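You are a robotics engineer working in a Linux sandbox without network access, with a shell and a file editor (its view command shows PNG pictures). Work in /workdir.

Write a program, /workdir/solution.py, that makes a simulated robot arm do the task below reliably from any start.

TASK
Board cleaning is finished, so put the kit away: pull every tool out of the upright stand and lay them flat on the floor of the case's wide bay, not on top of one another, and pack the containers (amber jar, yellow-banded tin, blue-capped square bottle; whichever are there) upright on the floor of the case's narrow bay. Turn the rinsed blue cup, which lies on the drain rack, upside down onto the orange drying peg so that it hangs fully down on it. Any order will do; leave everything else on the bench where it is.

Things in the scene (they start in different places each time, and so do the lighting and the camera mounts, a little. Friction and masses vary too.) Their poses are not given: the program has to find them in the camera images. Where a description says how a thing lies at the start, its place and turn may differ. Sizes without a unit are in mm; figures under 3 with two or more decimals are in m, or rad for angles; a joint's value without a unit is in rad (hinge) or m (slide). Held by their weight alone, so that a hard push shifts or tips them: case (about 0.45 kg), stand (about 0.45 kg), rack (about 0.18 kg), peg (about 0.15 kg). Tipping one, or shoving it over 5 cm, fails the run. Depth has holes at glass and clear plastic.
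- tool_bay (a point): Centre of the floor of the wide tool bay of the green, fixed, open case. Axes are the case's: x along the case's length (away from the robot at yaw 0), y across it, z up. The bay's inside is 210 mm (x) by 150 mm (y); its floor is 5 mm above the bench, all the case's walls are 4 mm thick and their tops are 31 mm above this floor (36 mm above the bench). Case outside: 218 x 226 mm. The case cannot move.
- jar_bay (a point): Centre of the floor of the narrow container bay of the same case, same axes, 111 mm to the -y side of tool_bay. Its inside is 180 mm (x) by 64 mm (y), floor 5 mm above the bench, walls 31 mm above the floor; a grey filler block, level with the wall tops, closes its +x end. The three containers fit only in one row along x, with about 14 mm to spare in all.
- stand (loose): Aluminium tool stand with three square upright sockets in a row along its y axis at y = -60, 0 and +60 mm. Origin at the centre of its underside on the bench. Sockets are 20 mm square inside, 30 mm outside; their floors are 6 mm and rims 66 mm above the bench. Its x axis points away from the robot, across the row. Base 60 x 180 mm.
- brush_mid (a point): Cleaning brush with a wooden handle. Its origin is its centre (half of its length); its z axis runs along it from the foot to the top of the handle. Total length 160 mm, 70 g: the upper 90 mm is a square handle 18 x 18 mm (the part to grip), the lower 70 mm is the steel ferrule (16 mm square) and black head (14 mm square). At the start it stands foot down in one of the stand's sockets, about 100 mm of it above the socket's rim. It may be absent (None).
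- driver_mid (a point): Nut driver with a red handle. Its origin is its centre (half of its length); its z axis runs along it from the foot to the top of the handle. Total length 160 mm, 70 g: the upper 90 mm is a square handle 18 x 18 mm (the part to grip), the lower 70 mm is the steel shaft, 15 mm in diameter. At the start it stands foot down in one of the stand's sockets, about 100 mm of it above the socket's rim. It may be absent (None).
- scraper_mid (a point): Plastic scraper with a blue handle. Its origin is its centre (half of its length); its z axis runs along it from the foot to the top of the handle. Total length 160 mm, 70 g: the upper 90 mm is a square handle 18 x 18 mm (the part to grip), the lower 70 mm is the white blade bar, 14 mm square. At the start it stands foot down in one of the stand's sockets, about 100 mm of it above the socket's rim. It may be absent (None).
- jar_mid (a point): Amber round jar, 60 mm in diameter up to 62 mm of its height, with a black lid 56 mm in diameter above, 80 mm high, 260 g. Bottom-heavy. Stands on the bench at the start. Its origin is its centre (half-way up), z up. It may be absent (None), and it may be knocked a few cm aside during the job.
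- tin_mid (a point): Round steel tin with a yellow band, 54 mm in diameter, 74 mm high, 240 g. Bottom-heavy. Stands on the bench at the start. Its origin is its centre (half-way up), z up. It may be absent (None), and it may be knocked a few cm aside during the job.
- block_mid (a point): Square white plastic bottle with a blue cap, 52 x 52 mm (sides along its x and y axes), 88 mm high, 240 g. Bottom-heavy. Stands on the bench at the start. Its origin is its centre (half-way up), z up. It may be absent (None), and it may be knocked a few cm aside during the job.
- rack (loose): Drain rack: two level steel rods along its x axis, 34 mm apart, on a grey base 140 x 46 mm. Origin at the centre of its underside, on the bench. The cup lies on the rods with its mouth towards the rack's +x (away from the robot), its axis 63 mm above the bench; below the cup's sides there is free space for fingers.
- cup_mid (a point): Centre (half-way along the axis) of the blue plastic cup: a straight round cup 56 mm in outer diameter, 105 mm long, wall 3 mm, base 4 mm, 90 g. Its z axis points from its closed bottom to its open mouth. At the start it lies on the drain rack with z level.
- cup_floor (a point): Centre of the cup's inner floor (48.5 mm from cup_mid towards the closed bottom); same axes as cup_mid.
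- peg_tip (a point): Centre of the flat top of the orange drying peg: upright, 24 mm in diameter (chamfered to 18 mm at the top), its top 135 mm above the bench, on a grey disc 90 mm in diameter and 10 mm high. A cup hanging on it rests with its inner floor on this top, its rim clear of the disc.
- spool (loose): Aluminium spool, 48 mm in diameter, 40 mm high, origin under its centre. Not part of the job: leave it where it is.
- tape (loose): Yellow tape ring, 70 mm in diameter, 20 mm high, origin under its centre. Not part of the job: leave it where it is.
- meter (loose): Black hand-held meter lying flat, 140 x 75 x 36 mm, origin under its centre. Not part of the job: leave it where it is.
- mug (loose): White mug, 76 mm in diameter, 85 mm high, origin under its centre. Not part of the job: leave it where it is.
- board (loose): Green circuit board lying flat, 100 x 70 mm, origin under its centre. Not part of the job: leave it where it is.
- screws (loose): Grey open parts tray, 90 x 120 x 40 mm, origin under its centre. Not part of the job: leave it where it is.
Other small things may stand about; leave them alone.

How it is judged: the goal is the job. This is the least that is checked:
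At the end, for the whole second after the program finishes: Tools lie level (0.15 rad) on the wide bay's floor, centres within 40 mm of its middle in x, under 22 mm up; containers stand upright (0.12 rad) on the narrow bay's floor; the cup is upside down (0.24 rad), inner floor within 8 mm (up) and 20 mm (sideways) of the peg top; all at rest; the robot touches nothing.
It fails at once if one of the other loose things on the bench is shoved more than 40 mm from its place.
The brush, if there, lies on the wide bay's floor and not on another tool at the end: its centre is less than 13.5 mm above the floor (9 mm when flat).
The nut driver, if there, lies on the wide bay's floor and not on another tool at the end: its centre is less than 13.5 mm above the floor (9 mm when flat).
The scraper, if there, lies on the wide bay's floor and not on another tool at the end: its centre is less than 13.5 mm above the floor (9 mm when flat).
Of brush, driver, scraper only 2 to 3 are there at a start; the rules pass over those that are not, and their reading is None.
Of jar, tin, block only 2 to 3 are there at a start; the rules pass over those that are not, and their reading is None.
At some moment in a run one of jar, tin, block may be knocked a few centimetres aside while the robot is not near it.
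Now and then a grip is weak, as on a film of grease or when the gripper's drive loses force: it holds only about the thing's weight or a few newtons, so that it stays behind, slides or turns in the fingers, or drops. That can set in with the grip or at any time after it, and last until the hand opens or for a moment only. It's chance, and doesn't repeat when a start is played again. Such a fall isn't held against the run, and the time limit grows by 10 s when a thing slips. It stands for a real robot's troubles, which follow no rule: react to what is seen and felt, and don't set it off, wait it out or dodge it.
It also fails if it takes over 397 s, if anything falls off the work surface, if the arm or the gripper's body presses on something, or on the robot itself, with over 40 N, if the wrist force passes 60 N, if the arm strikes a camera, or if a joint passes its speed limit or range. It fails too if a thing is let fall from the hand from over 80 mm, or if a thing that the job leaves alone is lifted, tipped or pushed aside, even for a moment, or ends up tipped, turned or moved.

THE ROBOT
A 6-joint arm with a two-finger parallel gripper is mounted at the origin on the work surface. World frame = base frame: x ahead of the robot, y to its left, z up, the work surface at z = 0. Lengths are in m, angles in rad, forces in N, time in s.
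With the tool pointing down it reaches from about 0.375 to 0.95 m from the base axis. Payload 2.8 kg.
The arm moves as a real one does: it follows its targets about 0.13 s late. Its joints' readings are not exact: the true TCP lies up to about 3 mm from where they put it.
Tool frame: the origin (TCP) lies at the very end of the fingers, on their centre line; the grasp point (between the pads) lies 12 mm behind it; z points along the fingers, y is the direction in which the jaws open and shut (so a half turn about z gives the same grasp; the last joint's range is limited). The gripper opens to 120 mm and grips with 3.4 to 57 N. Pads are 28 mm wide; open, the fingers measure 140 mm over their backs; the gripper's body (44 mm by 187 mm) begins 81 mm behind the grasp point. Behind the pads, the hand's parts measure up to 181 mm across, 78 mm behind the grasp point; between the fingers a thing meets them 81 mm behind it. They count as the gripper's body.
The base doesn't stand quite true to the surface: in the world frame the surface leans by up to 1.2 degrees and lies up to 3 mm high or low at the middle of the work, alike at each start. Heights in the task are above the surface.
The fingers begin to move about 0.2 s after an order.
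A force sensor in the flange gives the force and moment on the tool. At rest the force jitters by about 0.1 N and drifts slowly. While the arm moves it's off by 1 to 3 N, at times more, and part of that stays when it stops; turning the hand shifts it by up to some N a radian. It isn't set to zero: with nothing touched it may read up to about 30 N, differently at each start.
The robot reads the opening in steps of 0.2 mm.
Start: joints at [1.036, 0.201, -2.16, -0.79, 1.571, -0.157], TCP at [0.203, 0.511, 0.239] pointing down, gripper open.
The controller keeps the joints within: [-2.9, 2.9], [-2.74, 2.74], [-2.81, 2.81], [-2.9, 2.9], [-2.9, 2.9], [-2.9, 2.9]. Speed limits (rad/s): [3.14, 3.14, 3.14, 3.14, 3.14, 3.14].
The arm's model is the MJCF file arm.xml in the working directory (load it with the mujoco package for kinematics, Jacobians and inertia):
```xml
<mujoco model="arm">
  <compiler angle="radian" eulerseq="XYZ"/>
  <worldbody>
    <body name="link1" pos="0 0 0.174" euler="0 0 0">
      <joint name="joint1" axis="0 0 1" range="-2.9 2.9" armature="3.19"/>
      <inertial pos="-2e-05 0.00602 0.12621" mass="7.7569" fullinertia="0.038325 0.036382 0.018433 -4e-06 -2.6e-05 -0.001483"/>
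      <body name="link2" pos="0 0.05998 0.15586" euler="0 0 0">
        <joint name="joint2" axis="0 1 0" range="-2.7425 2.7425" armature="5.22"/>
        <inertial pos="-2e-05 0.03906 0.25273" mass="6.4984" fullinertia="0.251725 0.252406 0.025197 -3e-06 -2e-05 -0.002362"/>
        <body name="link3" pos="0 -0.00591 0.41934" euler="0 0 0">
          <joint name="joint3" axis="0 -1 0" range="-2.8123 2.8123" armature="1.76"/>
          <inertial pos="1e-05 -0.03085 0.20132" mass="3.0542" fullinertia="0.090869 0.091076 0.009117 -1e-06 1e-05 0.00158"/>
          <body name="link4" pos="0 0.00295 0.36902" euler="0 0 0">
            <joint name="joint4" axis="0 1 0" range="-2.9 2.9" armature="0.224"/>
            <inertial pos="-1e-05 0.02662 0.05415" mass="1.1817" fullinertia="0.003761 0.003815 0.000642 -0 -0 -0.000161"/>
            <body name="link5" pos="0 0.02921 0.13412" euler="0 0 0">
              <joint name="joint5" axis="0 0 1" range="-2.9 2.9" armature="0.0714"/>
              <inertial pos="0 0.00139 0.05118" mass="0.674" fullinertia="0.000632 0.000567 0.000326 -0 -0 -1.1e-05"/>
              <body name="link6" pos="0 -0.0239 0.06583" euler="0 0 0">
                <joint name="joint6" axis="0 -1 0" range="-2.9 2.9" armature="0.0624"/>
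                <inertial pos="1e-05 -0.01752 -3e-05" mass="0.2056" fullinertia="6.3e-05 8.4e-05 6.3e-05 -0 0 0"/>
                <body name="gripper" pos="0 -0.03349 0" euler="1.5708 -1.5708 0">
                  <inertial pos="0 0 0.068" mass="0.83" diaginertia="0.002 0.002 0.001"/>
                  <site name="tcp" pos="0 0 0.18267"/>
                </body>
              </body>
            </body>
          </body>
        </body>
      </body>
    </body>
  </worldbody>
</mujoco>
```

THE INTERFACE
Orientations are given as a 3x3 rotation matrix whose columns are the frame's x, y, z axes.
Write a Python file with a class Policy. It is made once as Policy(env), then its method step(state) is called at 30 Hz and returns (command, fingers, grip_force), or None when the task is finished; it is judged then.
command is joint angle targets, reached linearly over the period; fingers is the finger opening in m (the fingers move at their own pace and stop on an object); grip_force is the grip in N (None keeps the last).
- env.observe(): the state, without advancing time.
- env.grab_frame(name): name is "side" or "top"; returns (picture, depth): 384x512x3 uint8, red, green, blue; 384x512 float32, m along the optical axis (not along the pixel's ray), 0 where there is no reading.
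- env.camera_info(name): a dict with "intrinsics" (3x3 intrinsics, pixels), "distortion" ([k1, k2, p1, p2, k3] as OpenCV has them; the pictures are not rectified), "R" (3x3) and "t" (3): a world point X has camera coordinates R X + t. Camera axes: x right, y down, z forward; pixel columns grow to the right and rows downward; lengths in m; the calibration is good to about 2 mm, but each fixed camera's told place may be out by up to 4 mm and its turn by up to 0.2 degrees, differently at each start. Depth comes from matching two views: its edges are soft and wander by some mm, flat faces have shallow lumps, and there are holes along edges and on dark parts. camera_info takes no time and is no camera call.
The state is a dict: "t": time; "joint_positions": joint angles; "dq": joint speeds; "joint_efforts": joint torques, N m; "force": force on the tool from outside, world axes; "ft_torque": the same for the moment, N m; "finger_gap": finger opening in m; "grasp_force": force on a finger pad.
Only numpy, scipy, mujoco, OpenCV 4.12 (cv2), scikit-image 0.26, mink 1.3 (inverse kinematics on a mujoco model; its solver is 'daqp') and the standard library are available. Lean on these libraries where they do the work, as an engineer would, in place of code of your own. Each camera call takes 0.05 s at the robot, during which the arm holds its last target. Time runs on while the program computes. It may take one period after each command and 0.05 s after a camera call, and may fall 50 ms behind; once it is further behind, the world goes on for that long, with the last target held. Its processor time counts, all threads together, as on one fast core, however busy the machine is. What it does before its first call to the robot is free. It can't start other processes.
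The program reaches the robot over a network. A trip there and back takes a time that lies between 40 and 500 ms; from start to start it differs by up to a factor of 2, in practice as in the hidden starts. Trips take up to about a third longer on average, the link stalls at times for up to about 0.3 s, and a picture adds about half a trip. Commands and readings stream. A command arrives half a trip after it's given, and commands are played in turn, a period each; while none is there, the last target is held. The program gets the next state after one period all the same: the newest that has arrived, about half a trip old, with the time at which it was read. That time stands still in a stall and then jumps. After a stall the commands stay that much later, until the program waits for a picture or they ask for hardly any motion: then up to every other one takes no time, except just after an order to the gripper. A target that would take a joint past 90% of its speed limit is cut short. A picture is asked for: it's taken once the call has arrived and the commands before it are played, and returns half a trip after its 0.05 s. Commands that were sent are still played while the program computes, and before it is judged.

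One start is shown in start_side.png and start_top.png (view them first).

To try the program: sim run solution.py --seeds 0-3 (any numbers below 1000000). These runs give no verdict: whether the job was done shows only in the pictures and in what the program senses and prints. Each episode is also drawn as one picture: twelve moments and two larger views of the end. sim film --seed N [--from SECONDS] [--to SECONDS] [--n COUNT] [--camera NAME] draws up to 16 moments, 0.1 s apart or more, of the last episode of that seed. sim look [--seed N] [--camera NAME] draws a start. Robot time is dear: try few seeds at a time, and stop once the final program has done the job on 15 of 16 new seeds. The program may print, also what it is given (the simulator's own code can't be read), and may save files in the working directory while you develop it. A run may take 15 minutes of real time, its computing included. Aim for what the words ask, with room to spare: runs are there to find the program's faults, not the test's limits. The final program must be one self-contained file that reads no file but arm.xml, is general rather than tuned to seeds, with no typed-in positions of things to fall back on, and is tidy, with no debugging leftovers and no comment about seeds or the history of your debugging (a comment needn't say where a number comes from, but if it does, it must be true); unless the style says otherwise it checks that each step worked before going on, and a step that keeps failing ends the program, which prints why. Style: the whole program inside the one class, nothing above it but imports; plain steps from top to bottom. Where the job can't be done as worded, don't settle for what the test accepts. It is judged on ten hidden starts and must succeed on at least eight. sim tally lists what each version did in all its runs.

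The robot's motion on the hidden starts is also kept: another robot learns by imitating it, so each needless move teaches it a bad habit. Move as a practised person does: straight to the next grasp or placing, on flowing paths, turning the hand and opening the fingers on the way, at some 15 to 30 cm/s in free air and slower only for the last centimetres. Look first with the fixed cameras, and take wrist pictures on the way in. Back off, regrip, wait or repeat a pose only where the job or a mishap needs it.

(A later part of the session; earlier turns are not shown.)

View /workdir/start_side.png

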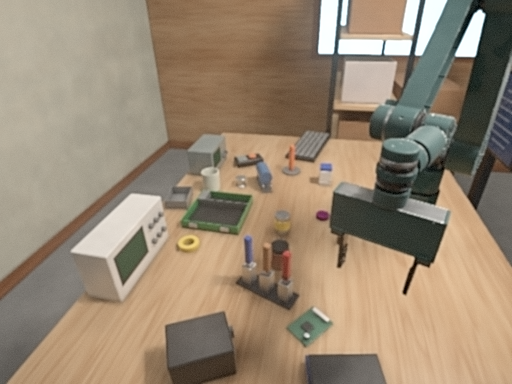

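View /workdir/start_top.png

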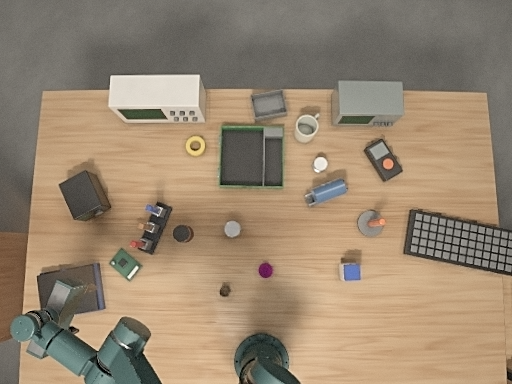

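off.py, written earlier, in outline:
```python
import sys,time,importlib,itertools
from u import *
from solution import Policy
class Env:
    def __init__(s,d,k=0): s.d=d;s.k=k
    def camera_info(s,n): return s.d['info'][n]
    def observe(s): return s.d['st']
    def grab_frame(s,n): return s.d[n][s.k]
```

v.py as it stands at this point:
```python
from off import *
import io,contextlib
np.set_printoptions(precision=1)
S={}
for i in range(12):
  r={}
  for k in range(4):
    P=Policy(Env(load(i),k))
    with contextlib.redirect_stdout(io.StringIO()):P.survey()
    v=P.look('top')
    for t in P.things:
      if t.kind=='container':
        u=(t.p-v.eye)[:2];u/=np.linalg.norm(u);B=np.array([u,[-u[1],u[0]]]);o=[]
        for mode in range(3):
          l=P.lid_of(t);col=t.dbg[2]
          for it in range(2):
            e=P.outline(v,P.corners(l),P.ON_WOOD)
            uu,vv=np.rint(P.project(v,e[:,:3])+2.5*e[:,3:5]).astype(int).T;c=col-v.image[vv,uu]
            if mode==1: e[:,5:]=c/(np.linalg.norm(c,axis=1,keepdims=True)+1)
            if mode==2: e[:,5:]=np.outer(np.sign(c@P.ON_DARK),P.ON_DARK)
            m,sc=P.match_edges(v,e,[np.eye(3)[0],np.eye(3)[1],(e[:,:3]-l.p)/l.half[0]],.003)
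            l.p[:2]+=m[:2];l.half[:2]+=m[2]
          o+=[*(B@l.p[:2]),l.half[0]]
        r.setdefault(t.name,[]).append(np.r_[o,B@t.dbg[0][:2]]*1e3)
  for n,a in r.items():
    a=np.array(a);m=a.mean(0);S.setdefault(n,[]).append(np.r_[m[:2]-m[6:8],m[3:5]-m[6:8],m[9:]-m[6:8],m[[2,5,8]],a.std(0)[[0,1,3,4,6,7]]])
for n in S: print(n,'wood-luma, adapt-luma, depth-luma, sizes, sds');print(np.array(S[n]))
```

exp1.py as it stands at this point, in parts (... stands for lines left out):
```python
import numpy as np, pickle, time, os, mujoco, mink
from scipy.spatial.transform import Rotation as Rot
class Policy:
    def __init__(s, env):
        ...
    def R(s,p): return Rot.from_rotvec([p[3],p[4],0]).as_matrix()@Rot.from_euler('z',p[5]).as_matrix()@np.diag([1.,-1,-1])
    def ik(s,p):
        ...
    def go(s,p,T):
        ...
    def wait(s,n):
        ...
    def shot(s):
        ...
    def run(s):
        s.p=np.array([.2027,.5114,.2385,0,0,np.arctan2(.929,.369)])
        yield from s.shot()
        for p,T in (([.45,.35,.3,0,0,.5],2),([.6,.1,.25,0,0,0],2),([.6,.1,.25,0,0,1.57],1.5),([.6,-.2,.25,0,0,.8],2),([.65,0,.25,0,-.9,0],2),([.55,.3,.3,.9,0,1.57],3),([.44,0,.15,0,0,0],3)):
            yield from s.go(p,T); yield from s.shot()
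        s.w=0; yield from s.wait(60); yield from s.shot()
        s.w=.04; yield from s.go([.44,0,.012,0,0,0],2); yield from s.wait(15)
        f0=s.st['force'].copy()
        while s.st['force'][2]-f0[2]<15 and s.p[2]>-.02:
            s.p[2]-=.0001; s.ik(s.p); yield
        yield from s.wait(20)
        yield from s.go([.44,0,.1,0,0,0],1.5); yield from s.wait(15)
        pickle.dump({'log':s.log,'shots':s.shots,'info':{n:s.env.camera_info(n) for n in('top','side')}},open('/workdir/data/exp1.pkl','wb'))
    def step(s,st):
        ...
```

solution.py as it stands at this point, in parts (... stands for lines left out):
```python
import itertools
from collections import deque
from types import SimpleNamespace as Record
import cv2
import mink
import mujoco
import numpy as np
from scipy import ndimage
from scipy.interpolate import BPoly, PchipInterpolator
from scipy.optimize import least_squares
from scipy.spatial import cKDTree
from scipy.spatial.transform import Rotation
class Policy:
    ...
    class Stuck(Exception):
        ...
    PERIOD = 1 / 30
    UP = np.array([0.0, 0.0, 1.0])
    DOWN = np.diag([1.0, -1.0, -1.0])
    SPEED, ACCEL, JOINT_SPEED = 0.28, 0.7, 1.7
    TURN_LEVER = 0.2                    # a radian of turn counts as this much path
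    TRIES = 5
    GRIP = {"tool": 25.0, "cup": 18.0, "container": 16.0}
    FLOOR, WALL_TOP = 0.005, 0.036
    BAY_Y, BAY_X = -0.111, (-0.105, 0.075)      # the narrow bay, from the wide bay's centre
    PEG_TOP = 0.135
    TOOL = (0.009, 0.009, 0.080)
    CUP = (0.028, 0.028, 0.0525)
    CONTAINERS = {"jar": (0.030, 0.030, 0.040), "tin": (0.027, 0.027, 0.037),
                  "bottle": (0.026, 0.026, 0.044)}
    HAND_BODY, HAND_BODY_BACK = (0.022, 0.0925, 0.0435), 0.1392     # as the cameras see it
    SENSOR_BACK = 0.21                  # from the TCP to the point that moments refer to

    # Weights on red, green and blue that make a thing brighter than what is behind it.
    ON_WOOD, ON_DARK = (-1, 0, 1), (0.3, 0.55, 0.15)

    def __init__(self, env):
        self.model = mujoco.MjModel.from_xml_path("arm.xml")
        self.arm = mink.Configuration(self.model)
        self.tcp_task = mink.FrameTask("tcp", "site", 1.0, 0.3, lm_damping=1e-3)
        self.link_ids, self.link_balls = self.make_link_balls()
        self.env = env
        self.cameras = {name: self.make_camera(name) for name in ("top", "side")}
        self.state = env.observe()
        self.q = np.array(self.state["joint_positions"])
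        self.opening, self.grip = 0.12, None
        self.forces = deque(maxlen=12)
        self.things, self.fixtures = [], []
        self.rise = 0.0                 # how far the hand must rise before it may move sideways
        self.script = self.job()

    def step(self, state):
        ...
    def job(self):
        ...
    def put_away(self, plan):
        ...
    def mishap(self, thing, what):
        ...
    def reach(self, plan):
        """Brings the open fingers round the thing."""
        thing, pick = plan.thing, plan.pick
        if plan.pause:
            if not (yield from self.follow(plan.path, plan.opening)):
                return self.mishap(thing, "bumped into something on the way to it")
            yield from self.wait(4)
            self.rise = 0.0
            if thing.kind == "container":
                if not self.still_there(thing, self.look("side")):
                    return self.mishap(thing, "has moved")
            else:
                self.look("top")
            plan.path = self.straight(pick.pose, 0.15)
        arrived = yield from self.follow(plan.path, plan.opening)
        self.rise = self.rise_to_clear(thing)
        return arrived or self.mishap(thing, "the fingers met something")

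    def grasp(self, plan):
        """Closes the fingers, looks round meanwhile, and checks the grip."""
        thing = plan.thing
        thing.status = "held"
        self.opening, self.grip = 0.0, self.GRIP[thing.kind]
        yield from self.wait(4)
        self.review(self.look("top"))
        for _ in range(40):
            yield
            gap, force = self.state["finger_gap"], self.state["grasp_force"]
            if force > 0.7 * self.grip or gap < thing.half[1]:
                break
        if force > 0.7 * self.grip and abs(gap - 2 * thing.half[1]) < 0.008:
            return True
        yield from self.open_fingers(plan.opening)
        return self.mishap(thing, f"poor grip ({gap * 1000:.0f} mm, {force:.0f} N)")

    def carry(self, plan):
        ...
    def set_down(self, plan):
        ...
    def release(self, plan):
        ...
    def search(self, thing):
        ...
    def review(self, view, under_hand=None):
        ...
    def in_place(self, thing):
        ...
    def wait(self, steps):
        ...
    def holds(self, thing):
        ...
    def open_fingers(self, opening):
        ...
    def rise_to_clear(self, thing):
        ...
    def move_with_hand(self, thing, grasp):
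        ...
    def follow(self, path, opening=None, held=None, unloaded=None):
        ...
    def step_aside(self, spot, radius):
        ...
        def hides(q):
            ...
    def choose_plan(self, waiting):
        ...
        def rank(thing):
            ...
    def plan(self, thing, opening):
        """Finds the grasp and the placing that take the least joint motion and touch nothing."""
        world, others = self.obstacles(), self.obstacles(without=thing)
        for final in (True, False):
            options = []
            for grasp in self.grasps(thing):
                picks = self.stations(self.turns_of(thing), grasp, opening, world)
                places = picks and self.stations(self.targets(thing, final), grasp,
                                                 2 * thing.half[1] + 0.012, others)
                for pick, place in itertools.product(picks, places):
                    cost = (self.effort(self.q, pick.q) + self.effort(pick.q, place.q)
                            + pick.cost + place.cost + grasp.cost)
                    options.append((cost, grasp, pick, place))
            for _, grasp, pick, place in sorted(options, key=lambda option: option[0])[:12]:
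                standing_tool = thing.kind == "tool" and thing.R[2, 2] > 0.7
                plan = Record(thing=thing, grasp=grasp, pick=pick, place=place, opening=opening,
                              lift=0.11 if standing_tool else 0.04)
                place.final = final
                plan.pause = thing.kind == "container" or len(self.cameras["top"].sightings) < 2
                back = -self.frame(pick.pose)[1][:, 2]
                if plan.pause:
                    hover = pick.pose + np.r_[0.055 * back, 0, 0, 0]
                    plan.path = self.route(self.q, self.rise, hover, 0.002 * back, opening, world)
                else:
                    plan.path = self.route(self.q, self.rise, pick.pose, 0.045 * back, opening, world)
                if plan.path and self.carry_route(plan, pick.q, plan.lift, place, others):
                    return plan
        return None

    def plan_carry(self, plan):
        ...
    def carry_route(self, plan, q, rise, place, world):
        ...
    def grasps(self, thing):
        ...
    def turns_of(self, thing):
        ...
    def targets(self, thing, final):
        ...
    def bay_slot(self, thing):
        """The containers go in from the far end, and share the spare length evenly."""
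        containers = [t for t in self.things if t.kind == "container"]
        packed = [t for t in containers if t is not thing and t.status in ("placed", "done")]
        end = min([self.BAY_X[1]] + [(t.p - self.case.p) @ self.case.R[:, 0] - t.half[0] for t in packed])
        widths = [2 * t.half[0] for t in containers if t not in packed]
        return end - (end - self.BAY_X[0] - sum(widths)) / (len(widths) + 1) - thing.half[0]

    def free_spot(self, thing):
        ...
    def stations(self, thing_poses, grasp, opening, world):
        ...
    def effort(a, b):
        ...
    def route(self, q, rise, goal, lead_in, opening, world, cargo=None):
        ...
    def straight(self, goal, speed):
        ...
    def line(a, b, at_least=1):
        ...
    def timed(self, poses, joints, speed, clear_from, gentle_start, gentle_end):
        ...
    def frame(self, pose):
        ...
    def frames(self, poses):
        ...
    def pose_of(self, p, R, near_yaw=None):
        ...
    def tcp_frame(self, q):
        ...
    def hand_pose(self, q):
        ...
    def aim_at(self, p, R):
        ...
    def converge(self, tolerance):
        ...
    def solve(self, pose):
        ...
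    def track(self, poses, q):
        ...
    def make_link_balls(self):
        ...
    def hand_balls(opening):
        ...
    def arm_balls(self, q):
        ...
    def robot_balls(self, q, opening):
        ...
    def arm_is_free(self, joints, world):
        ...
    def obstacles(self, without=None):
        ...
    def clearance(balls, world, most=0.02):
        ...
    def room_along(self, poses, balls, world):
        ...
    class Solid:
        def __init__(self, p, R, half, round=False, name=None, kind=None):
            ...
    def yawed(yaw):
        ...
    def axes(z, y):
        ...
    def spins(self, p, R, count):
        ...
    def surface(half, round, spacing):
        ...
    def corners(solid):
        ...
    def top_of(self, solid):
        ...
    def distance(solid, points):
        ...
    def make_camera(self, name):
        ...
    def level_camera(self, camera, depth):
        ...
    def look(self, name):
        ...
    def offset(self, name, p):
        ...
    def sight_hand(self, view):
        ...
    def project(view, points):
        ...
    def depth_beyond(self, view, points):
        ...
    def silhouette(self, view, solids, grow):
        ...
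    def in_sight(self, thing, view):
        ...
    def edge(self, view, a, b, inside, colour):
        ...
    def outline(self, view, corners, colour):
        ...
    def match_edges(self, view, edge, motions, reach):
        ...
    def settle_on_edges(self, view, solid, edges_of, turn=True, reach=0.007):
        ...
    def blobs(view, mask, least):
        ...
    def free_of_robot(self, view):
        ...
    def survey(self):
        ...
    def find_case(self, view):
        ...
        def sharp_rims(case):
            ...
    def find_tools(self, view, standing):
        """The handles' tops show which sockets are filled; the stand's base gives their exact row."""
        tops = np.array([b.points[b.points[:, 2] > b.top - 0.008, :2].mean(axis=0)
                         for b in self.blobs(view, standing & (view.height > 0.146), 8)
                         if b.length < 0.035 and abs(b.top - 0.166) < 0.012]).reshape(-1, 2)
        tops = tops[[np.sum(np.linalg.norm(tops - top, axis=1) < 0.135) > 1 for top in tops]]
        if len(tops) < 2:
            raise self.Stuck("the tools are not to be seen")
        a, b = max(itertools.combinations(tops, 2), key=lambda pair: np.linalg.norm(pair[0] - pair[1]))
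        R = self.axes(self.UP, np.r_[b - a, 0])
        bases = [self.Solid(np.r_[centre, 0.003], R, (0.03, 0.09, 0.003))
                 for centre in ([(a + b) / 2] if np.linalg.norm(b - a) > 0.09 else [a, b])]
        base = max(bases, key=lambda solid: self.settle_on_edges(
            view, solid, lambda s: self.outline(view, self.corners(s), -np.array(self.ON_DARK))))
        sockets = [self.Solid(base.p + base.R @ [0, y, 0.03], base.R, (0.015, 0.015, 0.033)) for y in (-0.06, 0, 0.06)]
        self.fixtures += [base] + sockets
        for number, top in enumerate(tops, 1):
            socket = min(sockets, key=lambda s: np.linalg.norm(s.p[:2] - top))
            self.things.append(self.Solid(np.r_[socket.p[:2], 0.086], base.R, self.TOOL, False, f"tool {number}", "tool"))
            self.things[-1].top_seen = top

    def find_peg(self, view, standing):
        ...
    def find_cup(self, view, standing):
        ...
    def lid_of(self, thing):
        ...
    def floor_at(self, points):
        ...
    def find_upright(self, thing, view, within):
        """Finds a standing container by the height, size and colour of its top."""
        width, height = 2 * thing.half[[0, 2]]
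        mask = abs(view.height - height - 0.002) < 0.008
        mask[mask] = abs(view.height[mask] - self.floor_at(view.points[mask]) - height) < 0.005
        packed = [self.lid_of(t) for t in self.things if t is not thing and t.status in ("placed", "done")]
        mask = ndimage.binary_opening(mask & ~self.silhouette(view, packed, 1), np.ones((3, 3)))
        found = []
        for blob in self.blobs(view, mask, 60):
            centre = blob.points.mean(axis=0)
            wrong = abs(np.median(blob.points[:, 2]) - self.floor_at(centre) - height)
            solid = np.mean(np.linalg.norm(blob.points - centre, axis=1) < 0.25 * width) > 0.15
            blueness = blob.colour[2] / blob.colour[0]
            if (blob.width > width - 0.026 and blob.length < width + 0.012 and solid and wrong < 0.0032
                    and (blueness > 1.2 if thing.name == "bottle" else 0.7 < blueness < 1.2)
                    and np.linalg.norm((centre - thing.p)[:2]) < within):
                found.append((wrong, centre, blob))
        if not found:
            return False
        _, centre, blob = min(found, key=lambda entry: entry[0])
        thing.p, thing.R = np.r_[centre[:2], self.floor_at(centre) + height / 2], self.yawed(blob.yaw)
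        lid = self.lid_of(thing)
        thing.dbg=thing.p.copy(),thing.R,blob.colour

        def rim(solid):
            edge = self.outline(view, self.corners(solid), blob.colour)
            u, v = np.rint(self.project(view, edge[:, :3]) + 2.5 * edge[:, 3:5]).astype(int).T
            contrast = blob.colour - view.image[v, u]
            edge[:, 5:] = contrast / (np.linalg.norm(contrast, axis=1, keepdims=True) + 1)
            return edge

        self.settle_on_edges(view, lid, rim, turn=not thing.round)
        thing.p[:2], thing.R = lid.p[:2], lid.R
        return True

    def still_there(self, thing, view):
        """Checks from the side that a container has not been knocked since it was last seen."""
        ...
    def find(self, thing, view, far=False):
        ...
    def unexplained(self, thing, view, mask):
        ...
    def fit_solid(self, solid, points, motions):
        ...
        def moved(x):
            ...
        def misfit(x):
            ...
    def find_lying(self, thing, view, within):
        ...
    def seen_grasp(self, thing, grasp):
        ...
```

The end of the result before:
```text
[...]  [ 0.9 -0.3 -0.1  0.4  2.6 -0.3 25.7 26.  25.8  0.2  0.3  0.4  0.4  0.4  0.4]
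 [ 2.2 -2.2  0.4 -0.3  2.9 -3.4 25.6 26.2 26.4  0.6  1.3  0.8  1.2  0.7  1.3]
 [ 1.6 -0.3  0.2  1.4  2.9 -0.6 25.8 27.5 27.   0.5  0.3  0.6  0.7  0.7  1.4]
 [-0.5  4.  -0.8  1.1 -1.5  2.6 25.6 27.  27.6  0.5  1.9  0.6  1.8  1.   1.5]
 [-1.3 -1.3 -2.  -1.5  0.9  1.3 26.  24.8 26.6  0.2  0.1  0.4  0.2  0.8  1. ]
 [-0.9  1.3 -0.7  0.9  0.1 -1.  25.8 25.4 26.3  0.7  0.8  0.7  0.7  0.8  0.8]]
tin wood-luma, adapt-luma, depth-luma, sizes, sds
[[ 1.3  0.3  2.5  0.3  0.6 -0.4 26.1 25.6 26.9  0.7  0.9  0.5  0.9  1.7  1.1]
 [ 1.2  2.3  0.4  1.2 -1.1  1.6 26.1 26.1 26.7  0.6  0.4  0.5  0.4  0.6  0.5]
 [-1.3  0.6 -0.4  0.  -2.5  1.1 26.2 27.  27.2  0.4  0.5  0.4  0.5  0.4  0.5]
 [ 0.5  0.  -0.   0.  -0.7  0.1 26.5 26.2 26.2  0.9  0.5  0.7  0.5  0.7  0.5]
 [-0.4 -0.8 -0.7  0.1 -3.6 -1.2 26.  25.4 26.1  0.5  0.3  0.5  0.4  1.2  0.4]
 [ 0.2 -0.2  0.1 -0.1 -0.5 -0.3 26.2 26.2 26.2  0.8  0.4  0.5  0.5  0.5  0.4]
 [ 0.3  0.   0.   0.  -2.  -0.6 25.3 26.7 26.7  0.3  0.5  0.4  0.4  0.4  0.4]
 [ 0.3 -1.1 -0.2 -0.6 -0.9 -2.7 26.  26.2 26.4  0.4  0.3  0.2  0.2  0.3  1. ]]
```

```bash
cd /workdir; python - <<'E'
s=open('solution.py').read()
s=s.replace("        thing.dbg=thing.p.copy(),thing.R,blob.colour\n","")
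s=s.replace("            self.things[-1].top_seen = top\n","")
s=s.replace("rim, turn=not thing.round)","rim, turn=not thing.round, reach=0.005)")
s=s.replace("(0.022, 0.0925, 0.0435), 0.1392","(0.022, 0.0925, 0.0425), 0.1425")
s=s.replace('''The containers go in from the far end, and share the spare length evenly."""''','''The containers go in from the far end. They can nudge each other but not the end walls,
        so the walls get the larger share of the spare length."""''')
s=s.replace('''        return end - (end - self.BAY_X[0] - sum(widths)) / (len(widths) + 1) - thing.half[0]''','''        spare = end - self.BAY_X[0] - sum(widths)
        share = 1 / (len(widths) + 2) if packed else 2 / (len(widths) + 3)
        return end - share * spare - thing.half[0]''')
s=s.replace('''len(self.cameras["top"].sightings) < 2''','''not self.aim_checked''').replace('''                self.look("top")
            plan.path''','''                self.look("top")
                self.aim_checked = True
            plan.path''').replace("        self.script = self.job()","        self.aim_checked = False        # whether the top camera has had a good look at the hand\n        self.script = self.job()")
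open('solution.py','w').write(s)
E
cat > devtail.py <<'E'

import pickle, os, time, traceback
Base = Policy
class Rec:
    def __init__(s, env): s.env=env; s.frames=[]
    def camera_info(s,n): return s.env.camera_info(n)
    def observe(s): return s.env.observe()
    def grab_frame(s,n):
        f=s.env.grab_frame(n); s.frames.append((n,f,s.env.observe())); return f
class Policy(Base):
    def __init__(s, env):
        np.set_printoptions(precision=1,suppress=True,linewidth=200)
        s.rec=Rec(env); s.log=[]; s.snap=[]; s.phase=''; super().__init__(s.rec)
    def say(s,*a): print('%5.1f'%s.state['t'],*a)
    def look(s,n):
        k=len(s.cameras[n].sightings); v=super().look(n); c=s.cameras[n].sightings
        s.snap.append((s.phase,[dict(t.__dict__) for t in s.things]))
        if VERBOSE: s.say('   look',len(s.snap)-1,n,c[-1][3:6]*1e3 if len(c)>k else None)
        return v
    def choose_plan(s,w):
        t=time.process_time(); p=super().choose_plan(w)
        s.say('PLAN',p.thing.name,'%.2fs'%(time.process_time()-t),'tilt %.0f/%.0f'%tuple(np.degrees(np.linalg.norm(x.pose[3:5])) for x in(p.pick,p.place)),p.pick.q,p.place.q,p.place.final); return p
    def find(s,t,v,far=False):
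        old=t.p.copy(); st=t.status; r=super().find(t,v,far)
        if (st!='waiting' and (VERBOSE or t.status!='done' or t.kind!='tool')) or np.linalg.norm(t.p-old)>.004: s.say('   find',t.name,st,'->',t.status,r,(t.p-old)@s.case.R*1e3,t.R[:,2])
        return r
    def seen_grasp(s,t,g):
        s.last_fit=None; r=super().seen_grasp(t,g)
        if VERBOSE or r is not g: s.say('   inhand',s.last_fit and np.array(s.last_fit)*[1e3,1e3,57,1e3,1])
        return r
    def set_down(s,p):
        s.phase='down'; f=np.mean(list(s.forces)[-4:],0); r=yield from super().set_down(p); s.f0=f; return r
    def release(s,p):
        s.phase='release'; yield from super().release(p)
        if VERBOSE: s.say('   load at release',(s.state['force']-s.f0[:3]))
        s.phase='free'
    def grasp(s,p):
        s.phase='grasp'; r=yield from super().grasp(p); s.phase='carry'; return r
    def step(s,st):
        try: r=super().step(st)
        except Exception: traceback.print_exc(file=__import__('sys').stdout); r=None
        s.log.append((st,s.q.copy(),s.opening,s.phase))
        if r is None:
            s.say('END',[(t.name,t.status) for t in s.things])
            fn='/workdir/data/r%d_%d.pkl'%(time.time()%1e5,os.getpid()); print(fn)
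            sn=[(a,[{k:v for k,v in t.items() if k!='aim'} for t in b]) for a,b in s.snap]
            pickle.dump(dict(log=s.log,frames=s.rec.frames,snap=sn,info={n:s.rec.camera_info(n) for n in('top','side')}),open(fn,'wb'))
        return r
E
cat > mk.sh <<'E'
(cat solution.py; echo "VERBOSE=${1:-0}"; cat devtail.py; [ -n "$2" ] && cat $2) > dev.py
E
sh mk.sh 1; time sim run dev.py --seeds 3
```

```text
seed 3: ran (76.33 s, 4.47 s of it while the program computed)
  peaks (forces smoothed over 0.04 s; joint_speed as a share of its limit): {'wrist_N': 4.46, 'joint_speed': 0.54}
  printed:
      0.2    look 0 top [ 2.3 -0.3  1.2]
      0.6    look 1 side [0.3 0.1 4.9]
    Found: tool 1, tool 2, tool 3, jar, tin, bottle, cup
      0.6 PLAN jar 8.18s tilt 0/0 [-0.6  0.6 -2.4 -1.5  1.6 -2.1] [-0.2  0.7 -2.  -1.2  1.6 -0.2] True
      8.3    look 2 side [ 0.8 -3.5 -0.2]
      9.9    look 3 top [ 1.2 -2.9  2.4]
     15.5    look 4 top [ 2.1 -1.1  2. ]
     15.5    load at release [ 0.1 -0.   3.1]
     15.5 PLAN tool 1 0.19s tilt 65/25 [ 0.2  0.9 -1.3  0.4  2.1  0.3] [-0.1  1.1 -2.3 -2.2  1.6 -0.2] True
     19.1    look 5 top [ 1.4 -4.8  5.3]
     20.7    look 6 top [ 2.  -3.9  3.6]
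     20.7    find jar placed -> done True [ 4.7  0.2 -4.4] [0. 0. 1.]
     25.0    look 7 side [ 2.2 -1.2 -0. ]
     25.0    inhand [  0.3   3.1   1.2   3.3 167. ]
     26.6    look 8 top [ 2.8 -1.6  1. ]
     26.6    load at release [-0.2 -0.2  0.3]
     26.6 PLAN tool 2 0.22s tilt 65/25 [ 0.2  0.8 -1.5  0.3  2.1  0.3] [-0.1  1.1 -2.3 -2.2  1.6 -0.1] True
     30.4    look 9 top [ 2.4 -4.2  3.7]
     30.4    find tool 1 placed -> done True [-0.5 -3.7 -9. ] [ 1.   0.1 -0. ]
     34.7    look 10 side [ 0.9 -1.4  1.2]
     34.7    inhand [  0.6   3.6   0.7   2.5 173. ]
     36.3    look 11 top [ 2.  -3.4 -0.2]
     36.3    load at release [-0.5 -0.   1. ]
     36.3 PLAN tool 3 0.20s tilt 65/25 [ 0.3  0.7 -1.7  0.2  2.2  0.3] [ 0.   1.1 -2.2 -2.2  1.6  0. ] True
     40.2    look 12 top [ 3.1 -4.7  4.9]
     40.2    find tool 2 placed -> done True [ 1.6 -3.8 -8.4] [-1. -0.  0.]
     40.2    find bottle waiting -> waiting True [-20.5  68.8   0. ] [0. 0. 1.]
     44.4    look 13 side [ 1.9 -1.5 -1.1]
     44.4    inhand [  2.    4.4   3.1   4.1 192. ]
     46.0    look 14 top [ 2.7 -3.9  0.8]
     46.0    load at release [0.4 0.2 0.8]
     46.0 PLAN tin 0.20s tilt 0/0 [ 0.3  0.7 -2.5 -1.6  1.6 -0.3] [-0.2  0.7 -2.2 -1.3  1.6 -0.3] True
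     48.9    look 15 side [ 2.8 -1.2  3.6]
     50.5    look 16 top [1.7 1.5 0.1]
     50.5    find tool 3 placed -> done True [ 6.9 -1.6 -9.6] [ 1.  0. -0.]
    51.8 s, tin: slipped out of the fingers
     53.3    look 17 top [ 4.  -1.5  1.8]
     53.3    find tin lost -> waiting True [-16.5  26.8 -73.2] [0. 0. 1.]
     53.3 PLAN tin 0.14s tilt 0/0 [ 0.3  0.6 -2.5 -1.6  1.6 -0.3] [-0.2  0.7 -2.2 -1.3  1.6 -0.3] True
     55.6    look 18 side [ 2.8 -0.8  3.9]
     57.2    look 19 top [0.1 2.4 0.5]
     62.3    look 20 top None
     62.3    load at release [0.1 0.1 2.9]
     62.3 PLAN bottle 0.21s tilt 0/0 [ 0.8  0.7 -2.  -1.2  1.6 -0.4] [-0.3  0.6 -2.3 -1.4  1.6 -0.3] True
     66.8    look 21 side [ 2.3 -1.1  3.7]
     68.5    look 22 top [ 0.5 -0.6  1.9]
     68.5    find tin placed -> done True [ 1.8 -1.9 -4.3] [0. 0. 1.]
     74.8    look 23 top None
     74.8    load at release [-0.4 -0.2  2.7]
    Stopped: no free grasp for the cup
     74.8 END [('tool 1', 'done'), ('tool 2', 'done'), ('tool 3', 'done'), ('jar', 'done'), ('tin', 'done'), ('bottle', 'placed'), ('cup', 'waiting')]
    /workdir/data/r15852_7364.pkl
seed 3 drawn, picture: /workdir/pics/film_14_3.png
1 run

real	3m50.169s
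user	0m0.052s
sys	0m0.006s
```

View /workdir/pics/film_14_3.png

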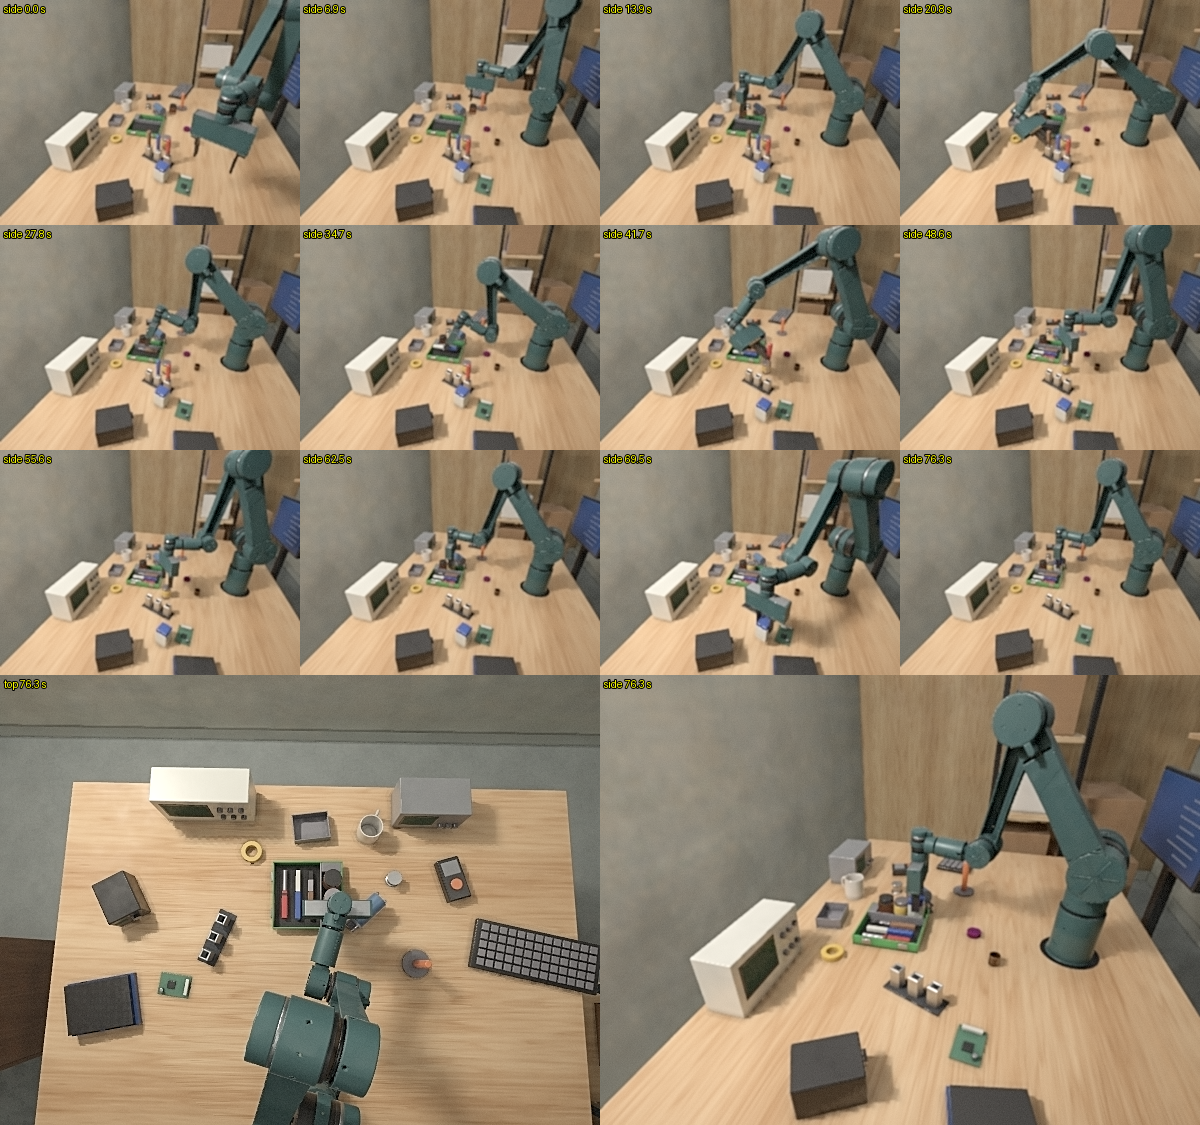

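```bash
cd /workdir; cat > rp.py <<'E'
from off import *
import io,contextlib
class REnv:
    def __init__(s,d): s.d=d;s.i=0;s.st=d['frames'][0][2]
    def camera_info(s,n): return s.d['info'][n]
    def observe(s): return s.st
    def grab_frame(s,n):
        m,f,s.st=s.d['frames'][s.i];assert m==n,(m,n);s.i+=1;return f
def replay(fn):
    d=pickle.load(open(fn,'rb'));P=Policy(REnv(d))
    with contextlib.redirect_stdout(io.StringIO()):P.survey()
    return P,d
def goto(P,d,i,things=True):
    P.env.i=i;v=P.look(d['frames'][i][0]);P.q=v.q
    if things:
        for t,s in zip(P.things,d['snap'][i][1]): t.__dict__.update(s)
    return v
def crop(P,v,solids,c,h=40,size=400):
    u,w=np.clip(P.project(v,c)[0].astype(int),h,[512-h,384-h]);return draw(P,v,size/2/h,(w-h,w+h,u-h,u+h),solids)
def sheet(ims,fn,n=4):
    ims=list(ims)+[np.zeros_like(ims[0])]*(-len(ims)%n);cv2.imwrite(fn,np.vstack([np.hstack(ims[i:i+n]) for i in range(0,len(ims),n)]))
E
cat > v.py <<'E'
from rp import *
P,d=replay('data/r15852_7364.pkl');ims=[]
for i,f in enumerate(d['frames']):
  if f[0]=='top' and i>1:
    k=len(P.cameras['top'].sightings);v=goto(P,d,i);p,R=P.tcp_frame(v.q);o=P.cameras['top'].sightings[-1][3:6]
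    b=P.Solid(p-P.HAND_BODY_BACK*R[:,2]+o,R,P.HAND_BODY);im=np.ascontiguousarray(crop(P,v,[b],b.p,45,450));cv2.putText(im,'%d %s'%(i,(o*1e3).round(1)),(5,20),0,.6,(0,0,255),2);ims.append(im)
sheet(ims,'pics/a.png')
E
python v.py
cat > pl.py <<'E'
from rp import *
for i in map(int,sys.argv[1:]):
    P=Policy(Env(load(i)));P.survey()
    print('start',P.hand_pose(P.q),P.room_along(P.hand_pose(P.q)[None],P.hand_balls(.12),P.obstacles()),P.arm_is_free(P.q[None],P.obstacles()))
    for t in P.things:
        w,o=P.obstacles(),P.obstacles(t);op=2*t.half[1]+.032
        print(t.name,[(len(P.stations(P.turns_of(t),g,op,w)),len(P.stations(P.targets(t,True),g,op-.02,o))) for g in P.grasps(t)],end=' ')
        a=time.process_time();p=P.plan(t,op);print(p is not None,round(time.process_time()-a,2))
E
OMP_NUM_THREADS=1 python pl.py 3 0
```

View /workdir/pics/a.png

```text
Found: tool 1, tool 2, tool 3, jar, tin, bottle, cup
start [ 0.2011  0.509   0.2255 -0.0068 -0.0091  1.193 ] [0.0061] True
tool 1 [(0, 1), (2, 1), (2, 1), (2, 0), (2, 1), (2, 0)] False 2.0
tool 2 [(0, 1), (2, 1), (0, 1), (1, 0), (1, 1), (1, 0)] False 1.26
tool 3 [(0, 1), (1, 1), (0, 1), (1, 0), (1, 1), (1, 0)] False 0.88
jar [(16, 1)] True 0.44
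tin [(16, 1)] False 1.97
bottle [(2, 1)] False 0.9
cup [(0, 8), (0, 6), (0, 8), (0, 5), (0, 9), (0, 7)] False 0.04
Found: tool 1, tool 2, jar, bottle, cup
start [ 0.2039  0.5135  0.2273 -0.0106 -0.0084  1.193 ] [0.0116] True
tool 1 [(1, 1), (1, 1), (2, 1), (3, 0), (2, 1), (3, 0)] False 1.8
tool 2 [(2, 1), (2, 1), (2, 1), (2, 0), (3, 1), (3, 0)] False 2.05
jar [(16, 1)] False 3.1
bottle [(3, 1)] False 1.29
cup [(0, 10), (0, 8), (0, 7), (0, 6), (0, 10), (0, 10)] False 0.05
```

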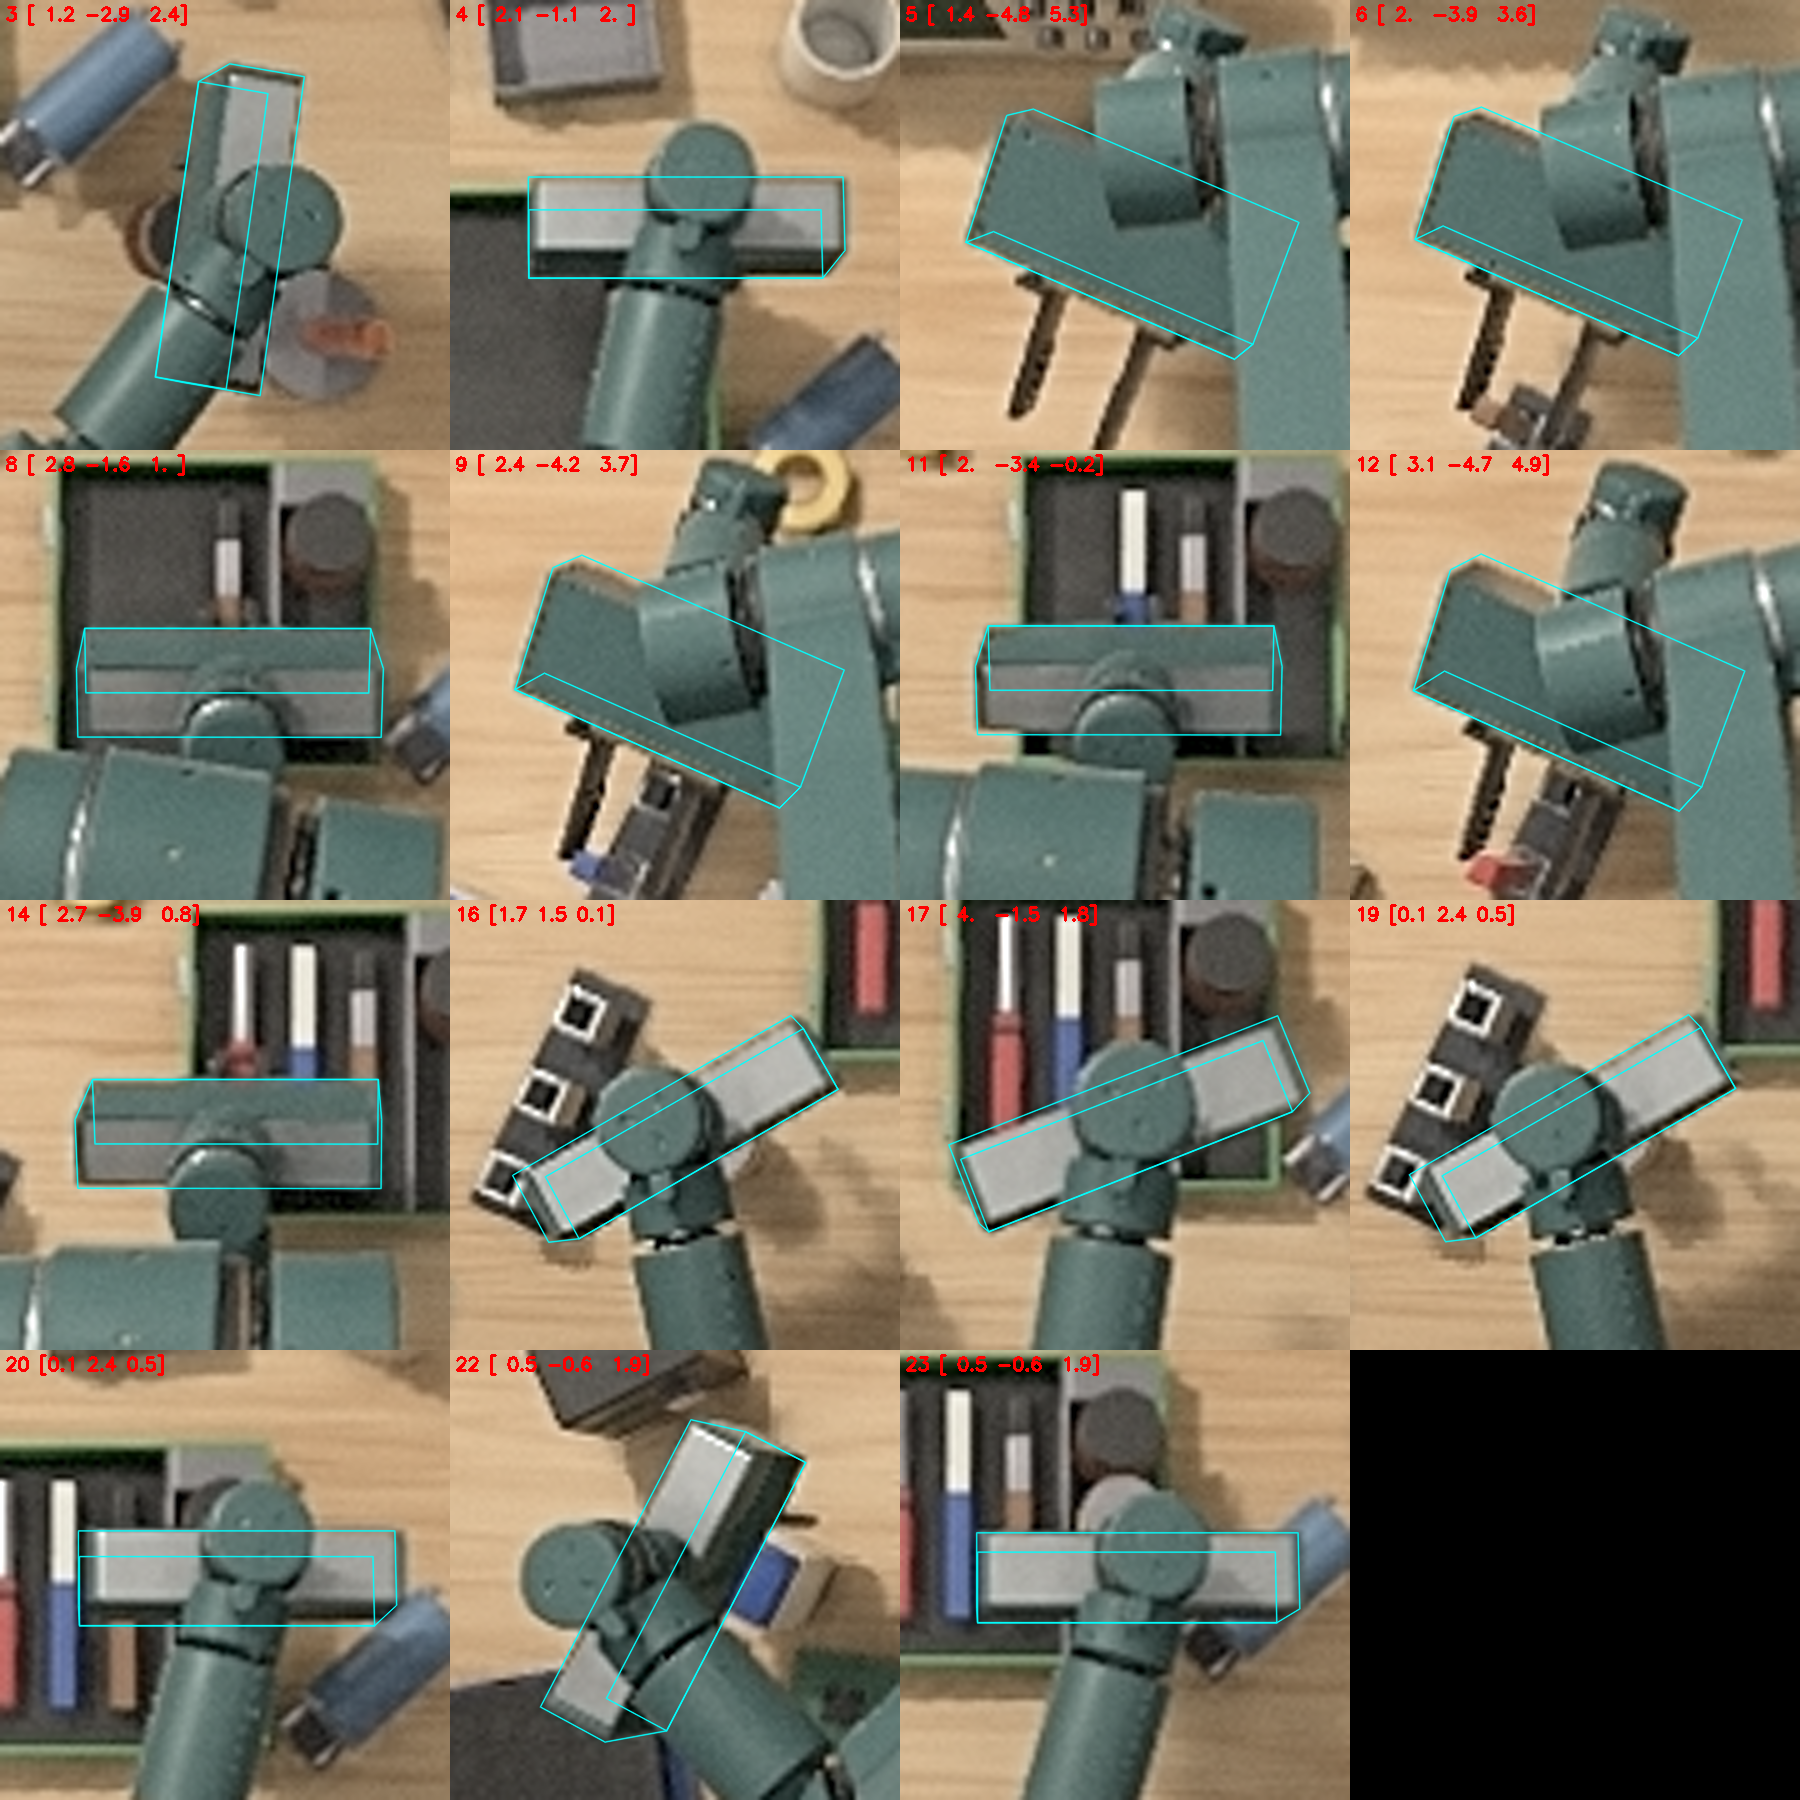

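```bash
cd /workdir; cat > hf.py <<'E'
from rp import *
np.set_printoptions(precision=1)
V=[]
P,d=replay('data/r15852_7364.pkl')
for i,f in enumerate(d['frames']):
    v=goto(P,d,i,False);v.eye=v.camera.eye;V.append((P,f[0],v,'r%d'%i))
e=pickle.load(open('data/exp1.pkl','rb'));dd=dict(info=e['info'],frames=[(n,s[n][0],s['st']) for s in e['shots'] for n in('top','side')])
Q=Policy(REnv(dd))
for i,f in enumerate(dd['frames']):
    v=goto(Q,dd,i,False);v.eye=v.camera.eye;V.append((Q,f[0],v,'e%d'%i))
L=np.array(P.ON_DARK)
def fit(P,n,v,g,parts=(1,1)):
    bx,by,zt,zb,px,py=np.array(g)/1e3
    p,R=P.tcp_frame(v.q);off=P.offset(n,p);sight=P.axes(p-.14*R[:,2]-v.eye,[0,1,0] if n=='top' else P.UP)
    for reach in(.005,):
        b=P.Solid(p-(zt+zb)/2*R[:,2]+off,R,(bx,by,(zt-zb)/2));pl=P.Solid(p-zt*R[:,2]+off,R,(px,py,0))
        E=[P.outline(v,P.corners(b),-L)]
        if R[:,2]@sight[:,2]>.35:E.append(P.outline(v,P.corners(pl),L))
        E=np.vstack(E);sh,sc=P.match_edges(v,E,[sight[:,0],sight[:,1]],reach);off=off+sight[:,:2]@sh
        sc+=2*np.linalg.norm(sh)
    return off*1e3,sc
g=[22,92,182.7,95,20,88]
T=[x for x in V if x[1]=='top']
for rep in range(2):
  for j in(0,1,3,4,5):
    r=[]
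    for dlt in(-3,-2,-1,-.5,0,.5,1,2,3):
        h=list(g);h[j]+=dlt;r.append((np.mean([fit(P,n,v,h)[1] for P,n,v,_ in T]),dlt))
    g[j]+=max(r)[1];print(j,[round(a*100,1) for a,b in r],g)
for n0 in('top','side'):
  for P,n,v,name in V:
    if n==n0:
        o,sc=fit(P,n,v,g);p,R=P.tcp_frame(v.q);print(name,n,(p*100).round(0),R[:,2].round(1),o,round(sc,2))
E
python hf.py
```

```text
0 [np.float64(42.6), np.float64(44.5), np.float64(45.7), np.float64(46.5), np.float64(46.8), np.float64(46.5), np.float64(45.4), np.float64(41.9), np.float64(39.5)] [22, 92, 182.7, 95, 20, 88]
1 [np.float64(41.6), np.float64(43.1), np.float64(45.6), np.float64(46.4), np.float64(46.8), np.float64(46.9), np.float64(46.8), np.float64(45.6), np.float64(44.2)] [22, 92.5, 182.7, 95, 20, 88]
3 [np.float64(45.6), np.float64(45.7), np.float64(46.5), np.float64(46.7), np.float64(46.9), np.float64(47.3), np.float64(47.5), np.float64(47.9), np.float64(48.4)] [22, 92.5, 182.7, 98, 20, 88]
4 [np.float64(42.3), np.float64(44.8), np.float64(47.4), np.float64(48.0), np.float64(48.4), np.float64(48.2), np.float64(47.7), np.float64(46.1), np.float64(42.9)] [22, 92.5, 182.7, 98, 20, 88]
5 [np.float64(46.2), np.float64(47.6), np.float64(48.5), np.float64(48.6), np.float64(48.4), np.float64(47.8), np.float64(47.2), np.float64(45.5), np.float64(44.0)] [22, 92.5, 182.7, 98, 20, 87.5]
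0 [np.float64(44.0), np.float64(46.1), np.float64(47.5), np.float64(48.3), np.float64(48.6), np.float64(48.2), np.float64(46.8), np.float64(43.2), np.float64(40.6)] [22, 92.5, 182.7, 98, 20, 87.5]
1 [np.float64(44.0), np.float64(46.1), np.float64(47.8), np.float64(48.3), np.float64(48.6), np.float64(48.4), np.float64(48.1), np.float64(46.5), np.float64(44.9)] [22, 92.5, 182.7, 98, 20, 87.5]
3 [np.float64(47.2), np.float64(47.8), np.float64(48.1), np.float64(48.3), np.float64(48.6), np.float64(48.8), np.float64(48.9), np.float64(49.7), np.float64(50.1)] [22, 92.5, 182.7, 101, 20, 87.5]
4 [np.float64(43.4), np.float64(46.2), np.float64(49.0), np.float64(49.8), np.float64(50.1), np.float64(50.0), np.float64(49.5), np.float64(47.7), np.float64(44.4)] [22, 92.5, 182.7, 101, 20, 87.5]
5 [np.float64(47.1), np.float64(48.6), np.float64(49.7), np.float64(50.1), np.float64(50.1), np.float64(49.8), np.float64(49.4), np.float64(48.0), np.float64(46.2)] [22, 92.5, 182.7, 101, 20, 87.5]
r0 top [20. 51. 22.] [ 0. -0. -1.] [ 2.  -0.9  1.1] 0.43
r3 top [ 43. -22.   5.] [ 0. -0. -1.] [ 1.3 -2.9  2.4] 0.55
r4 top [62. -5.  5.] [ 0. -0. -1.] [ 2.8 -3.   1.8] 0.6
r5 top [54. 27. 11.] [-0.8  0.3 -0.4] [ 2.  -3.6  4.2] 0.47
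r6 top [49. 30.  9.] [-0.8  0.3 -0.4] [ 1.3 -3.1  3.6] 0.61
r8 top [58.  2.  1.] [ 0.4  0.  -0.9] [ 2.5 -4.3  0.9] 0.24
r9 top [44. 32.  9.] [-0.8  0.3 -0.4] [ 1.6 -3.8  3.4] 0.52
r11 top [57.  6.  1.] [ 0.4  0.  -0.9] [ 2.7 -3.   0.7] 0.37
r12 top [38. 34.  9.] [-0.8  0.3 -0.4] [ 1.6 -3.9  3.7] 0.5
r14 top [57. 10.  1.] [ 0.4  0.  -0.9] [ 3.  -2.8  0.8] 0.37
r16 top [41. 20.  4.] [-0. -0. -1.] [ 2.6 -2.4  0.6] 0.61
r17 top [48.  2. 15.] [-0.  0. -1.] [ 2.6 -2.5  1.6] 0.59
r19 top [41. 20.  4.] [-0. -0. -1.] [ 2.6 -2.9  0.5] 0.57
r20 top [57. -5.  5.] [ 0. -0. -1.] [ 2.6 -3.2  1.5] 0.5
r22 top [37. 50.  5.] [ 0.  0. -1.] [ 3.  -2.1  1.7] 0.52
r23 top [51. -5.  6.] [ 0. -0. -1.] [2.  3.6 0.9] 0.46
e0 top [20. 51. 23.] [ 0. -0. -1.] [ 5.8  4.6 -1.2] 0.4
e2 top [45. 35. 30.] [ 0. -0. -1.] [ 6.1  1.7 -1.3] 0.66
e4 top [60. 10. 25.] [ 0. -0. -1.] [ 5.9  0.  -1.6] 0.51
e6 top [60. 10. 25.] [ 0. -0. -1.] [ 5.6 -0.7 -1.8] 0.65
e8 top [ 60. -20.  25.] [ 0. -0. -1.] [ 4.1 -1.4 -0.9] 0.45
e10 top [65.  0. 25.] [ 0.8 -0.  -0.6] [ 6.1 -2.5 -1.2] 0.31
e12 top [55. 30. 30.] [ 0.   0.8 -0.6] [ 5.6  1.  -0.8] 0.34
e14 top [44.  0. 15.] [ 0. -0. -1.] [ 5.8  0.7 -3. ] 0.66
e16 top [44.  0. 15.] [ 0. -0. -1.] [ 5.8  0.7 -3. ] 0.63
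r1 side [20. 51. 22.] [ 0. -0. -1.] [0.5 0.5 4.1] 0.47
r2 side [ 43. -22.  10.] [ 0. -0. -1.] [-0.2 -4.   0.9] 0.37
r7 side [58.  2.  6.] [ 0.4  0.  -0.9] [ 1.8 -0.9 -0.4] 0.29
r10 side [57.  6.  6.] [ 0.4  0.  -0.9] [ 0.4 -1.3 -0.3] 0.29
r13 side [57. 10.  6.] [ 0.4  0.  -0.9] [ 1.  -1.3 -0.4] 0.25
r15 side [41. 20. 10.] [-0. -0. -1.] [ 2.1 -0.8  3.1] 0.32
r18 side [41. 20. 10.] [ 0.  0. -1.] [ 1.9 -1.   3.4] 0.31
r21 side [37. 50. 10.] [-0. -0. -1.] [ 1.8 -0.4  2.9] 0.43
e1 side [20. 51. 23.] [ 0. -0. -1.] [-0.1 -1.9  0.1] 0.44
e3 side [45. 35. 30.] [ 0. -0. -1.] [-0.  -2.8 -1.5] 0.34
e5 side [60. 10. 25.] [ 0. -0. -1.] [ 0.7 -5.8 -1.7] 0.38
e7 side [60. 10. 25.] [ 0. -0. -1.] [ 0.2 -6.  -1.5] 0.51
e9 side [ 60. -20.  25.] [ 0. -0. -1.] [-1.5 -5.2 -0.9] 0.48
e11 side [65.  0. 25.] [ 0.8 -0.  -0.6] [ 2.5 -6.3 -0.8] 0.17
e13 side [55. 30. 30.] [ 0.   0.8 -0.6] [-0.7 -4.6  1.2] 0.34
e15 side [44.  0. 15.] [ 0. -0. -1.] [-1.2 -4.5 -4.7] 0.3
e17 side [44.  0. 15.] [ 0. -0. -1.] [ 0.1 -4.  -5.6] 0.32
```

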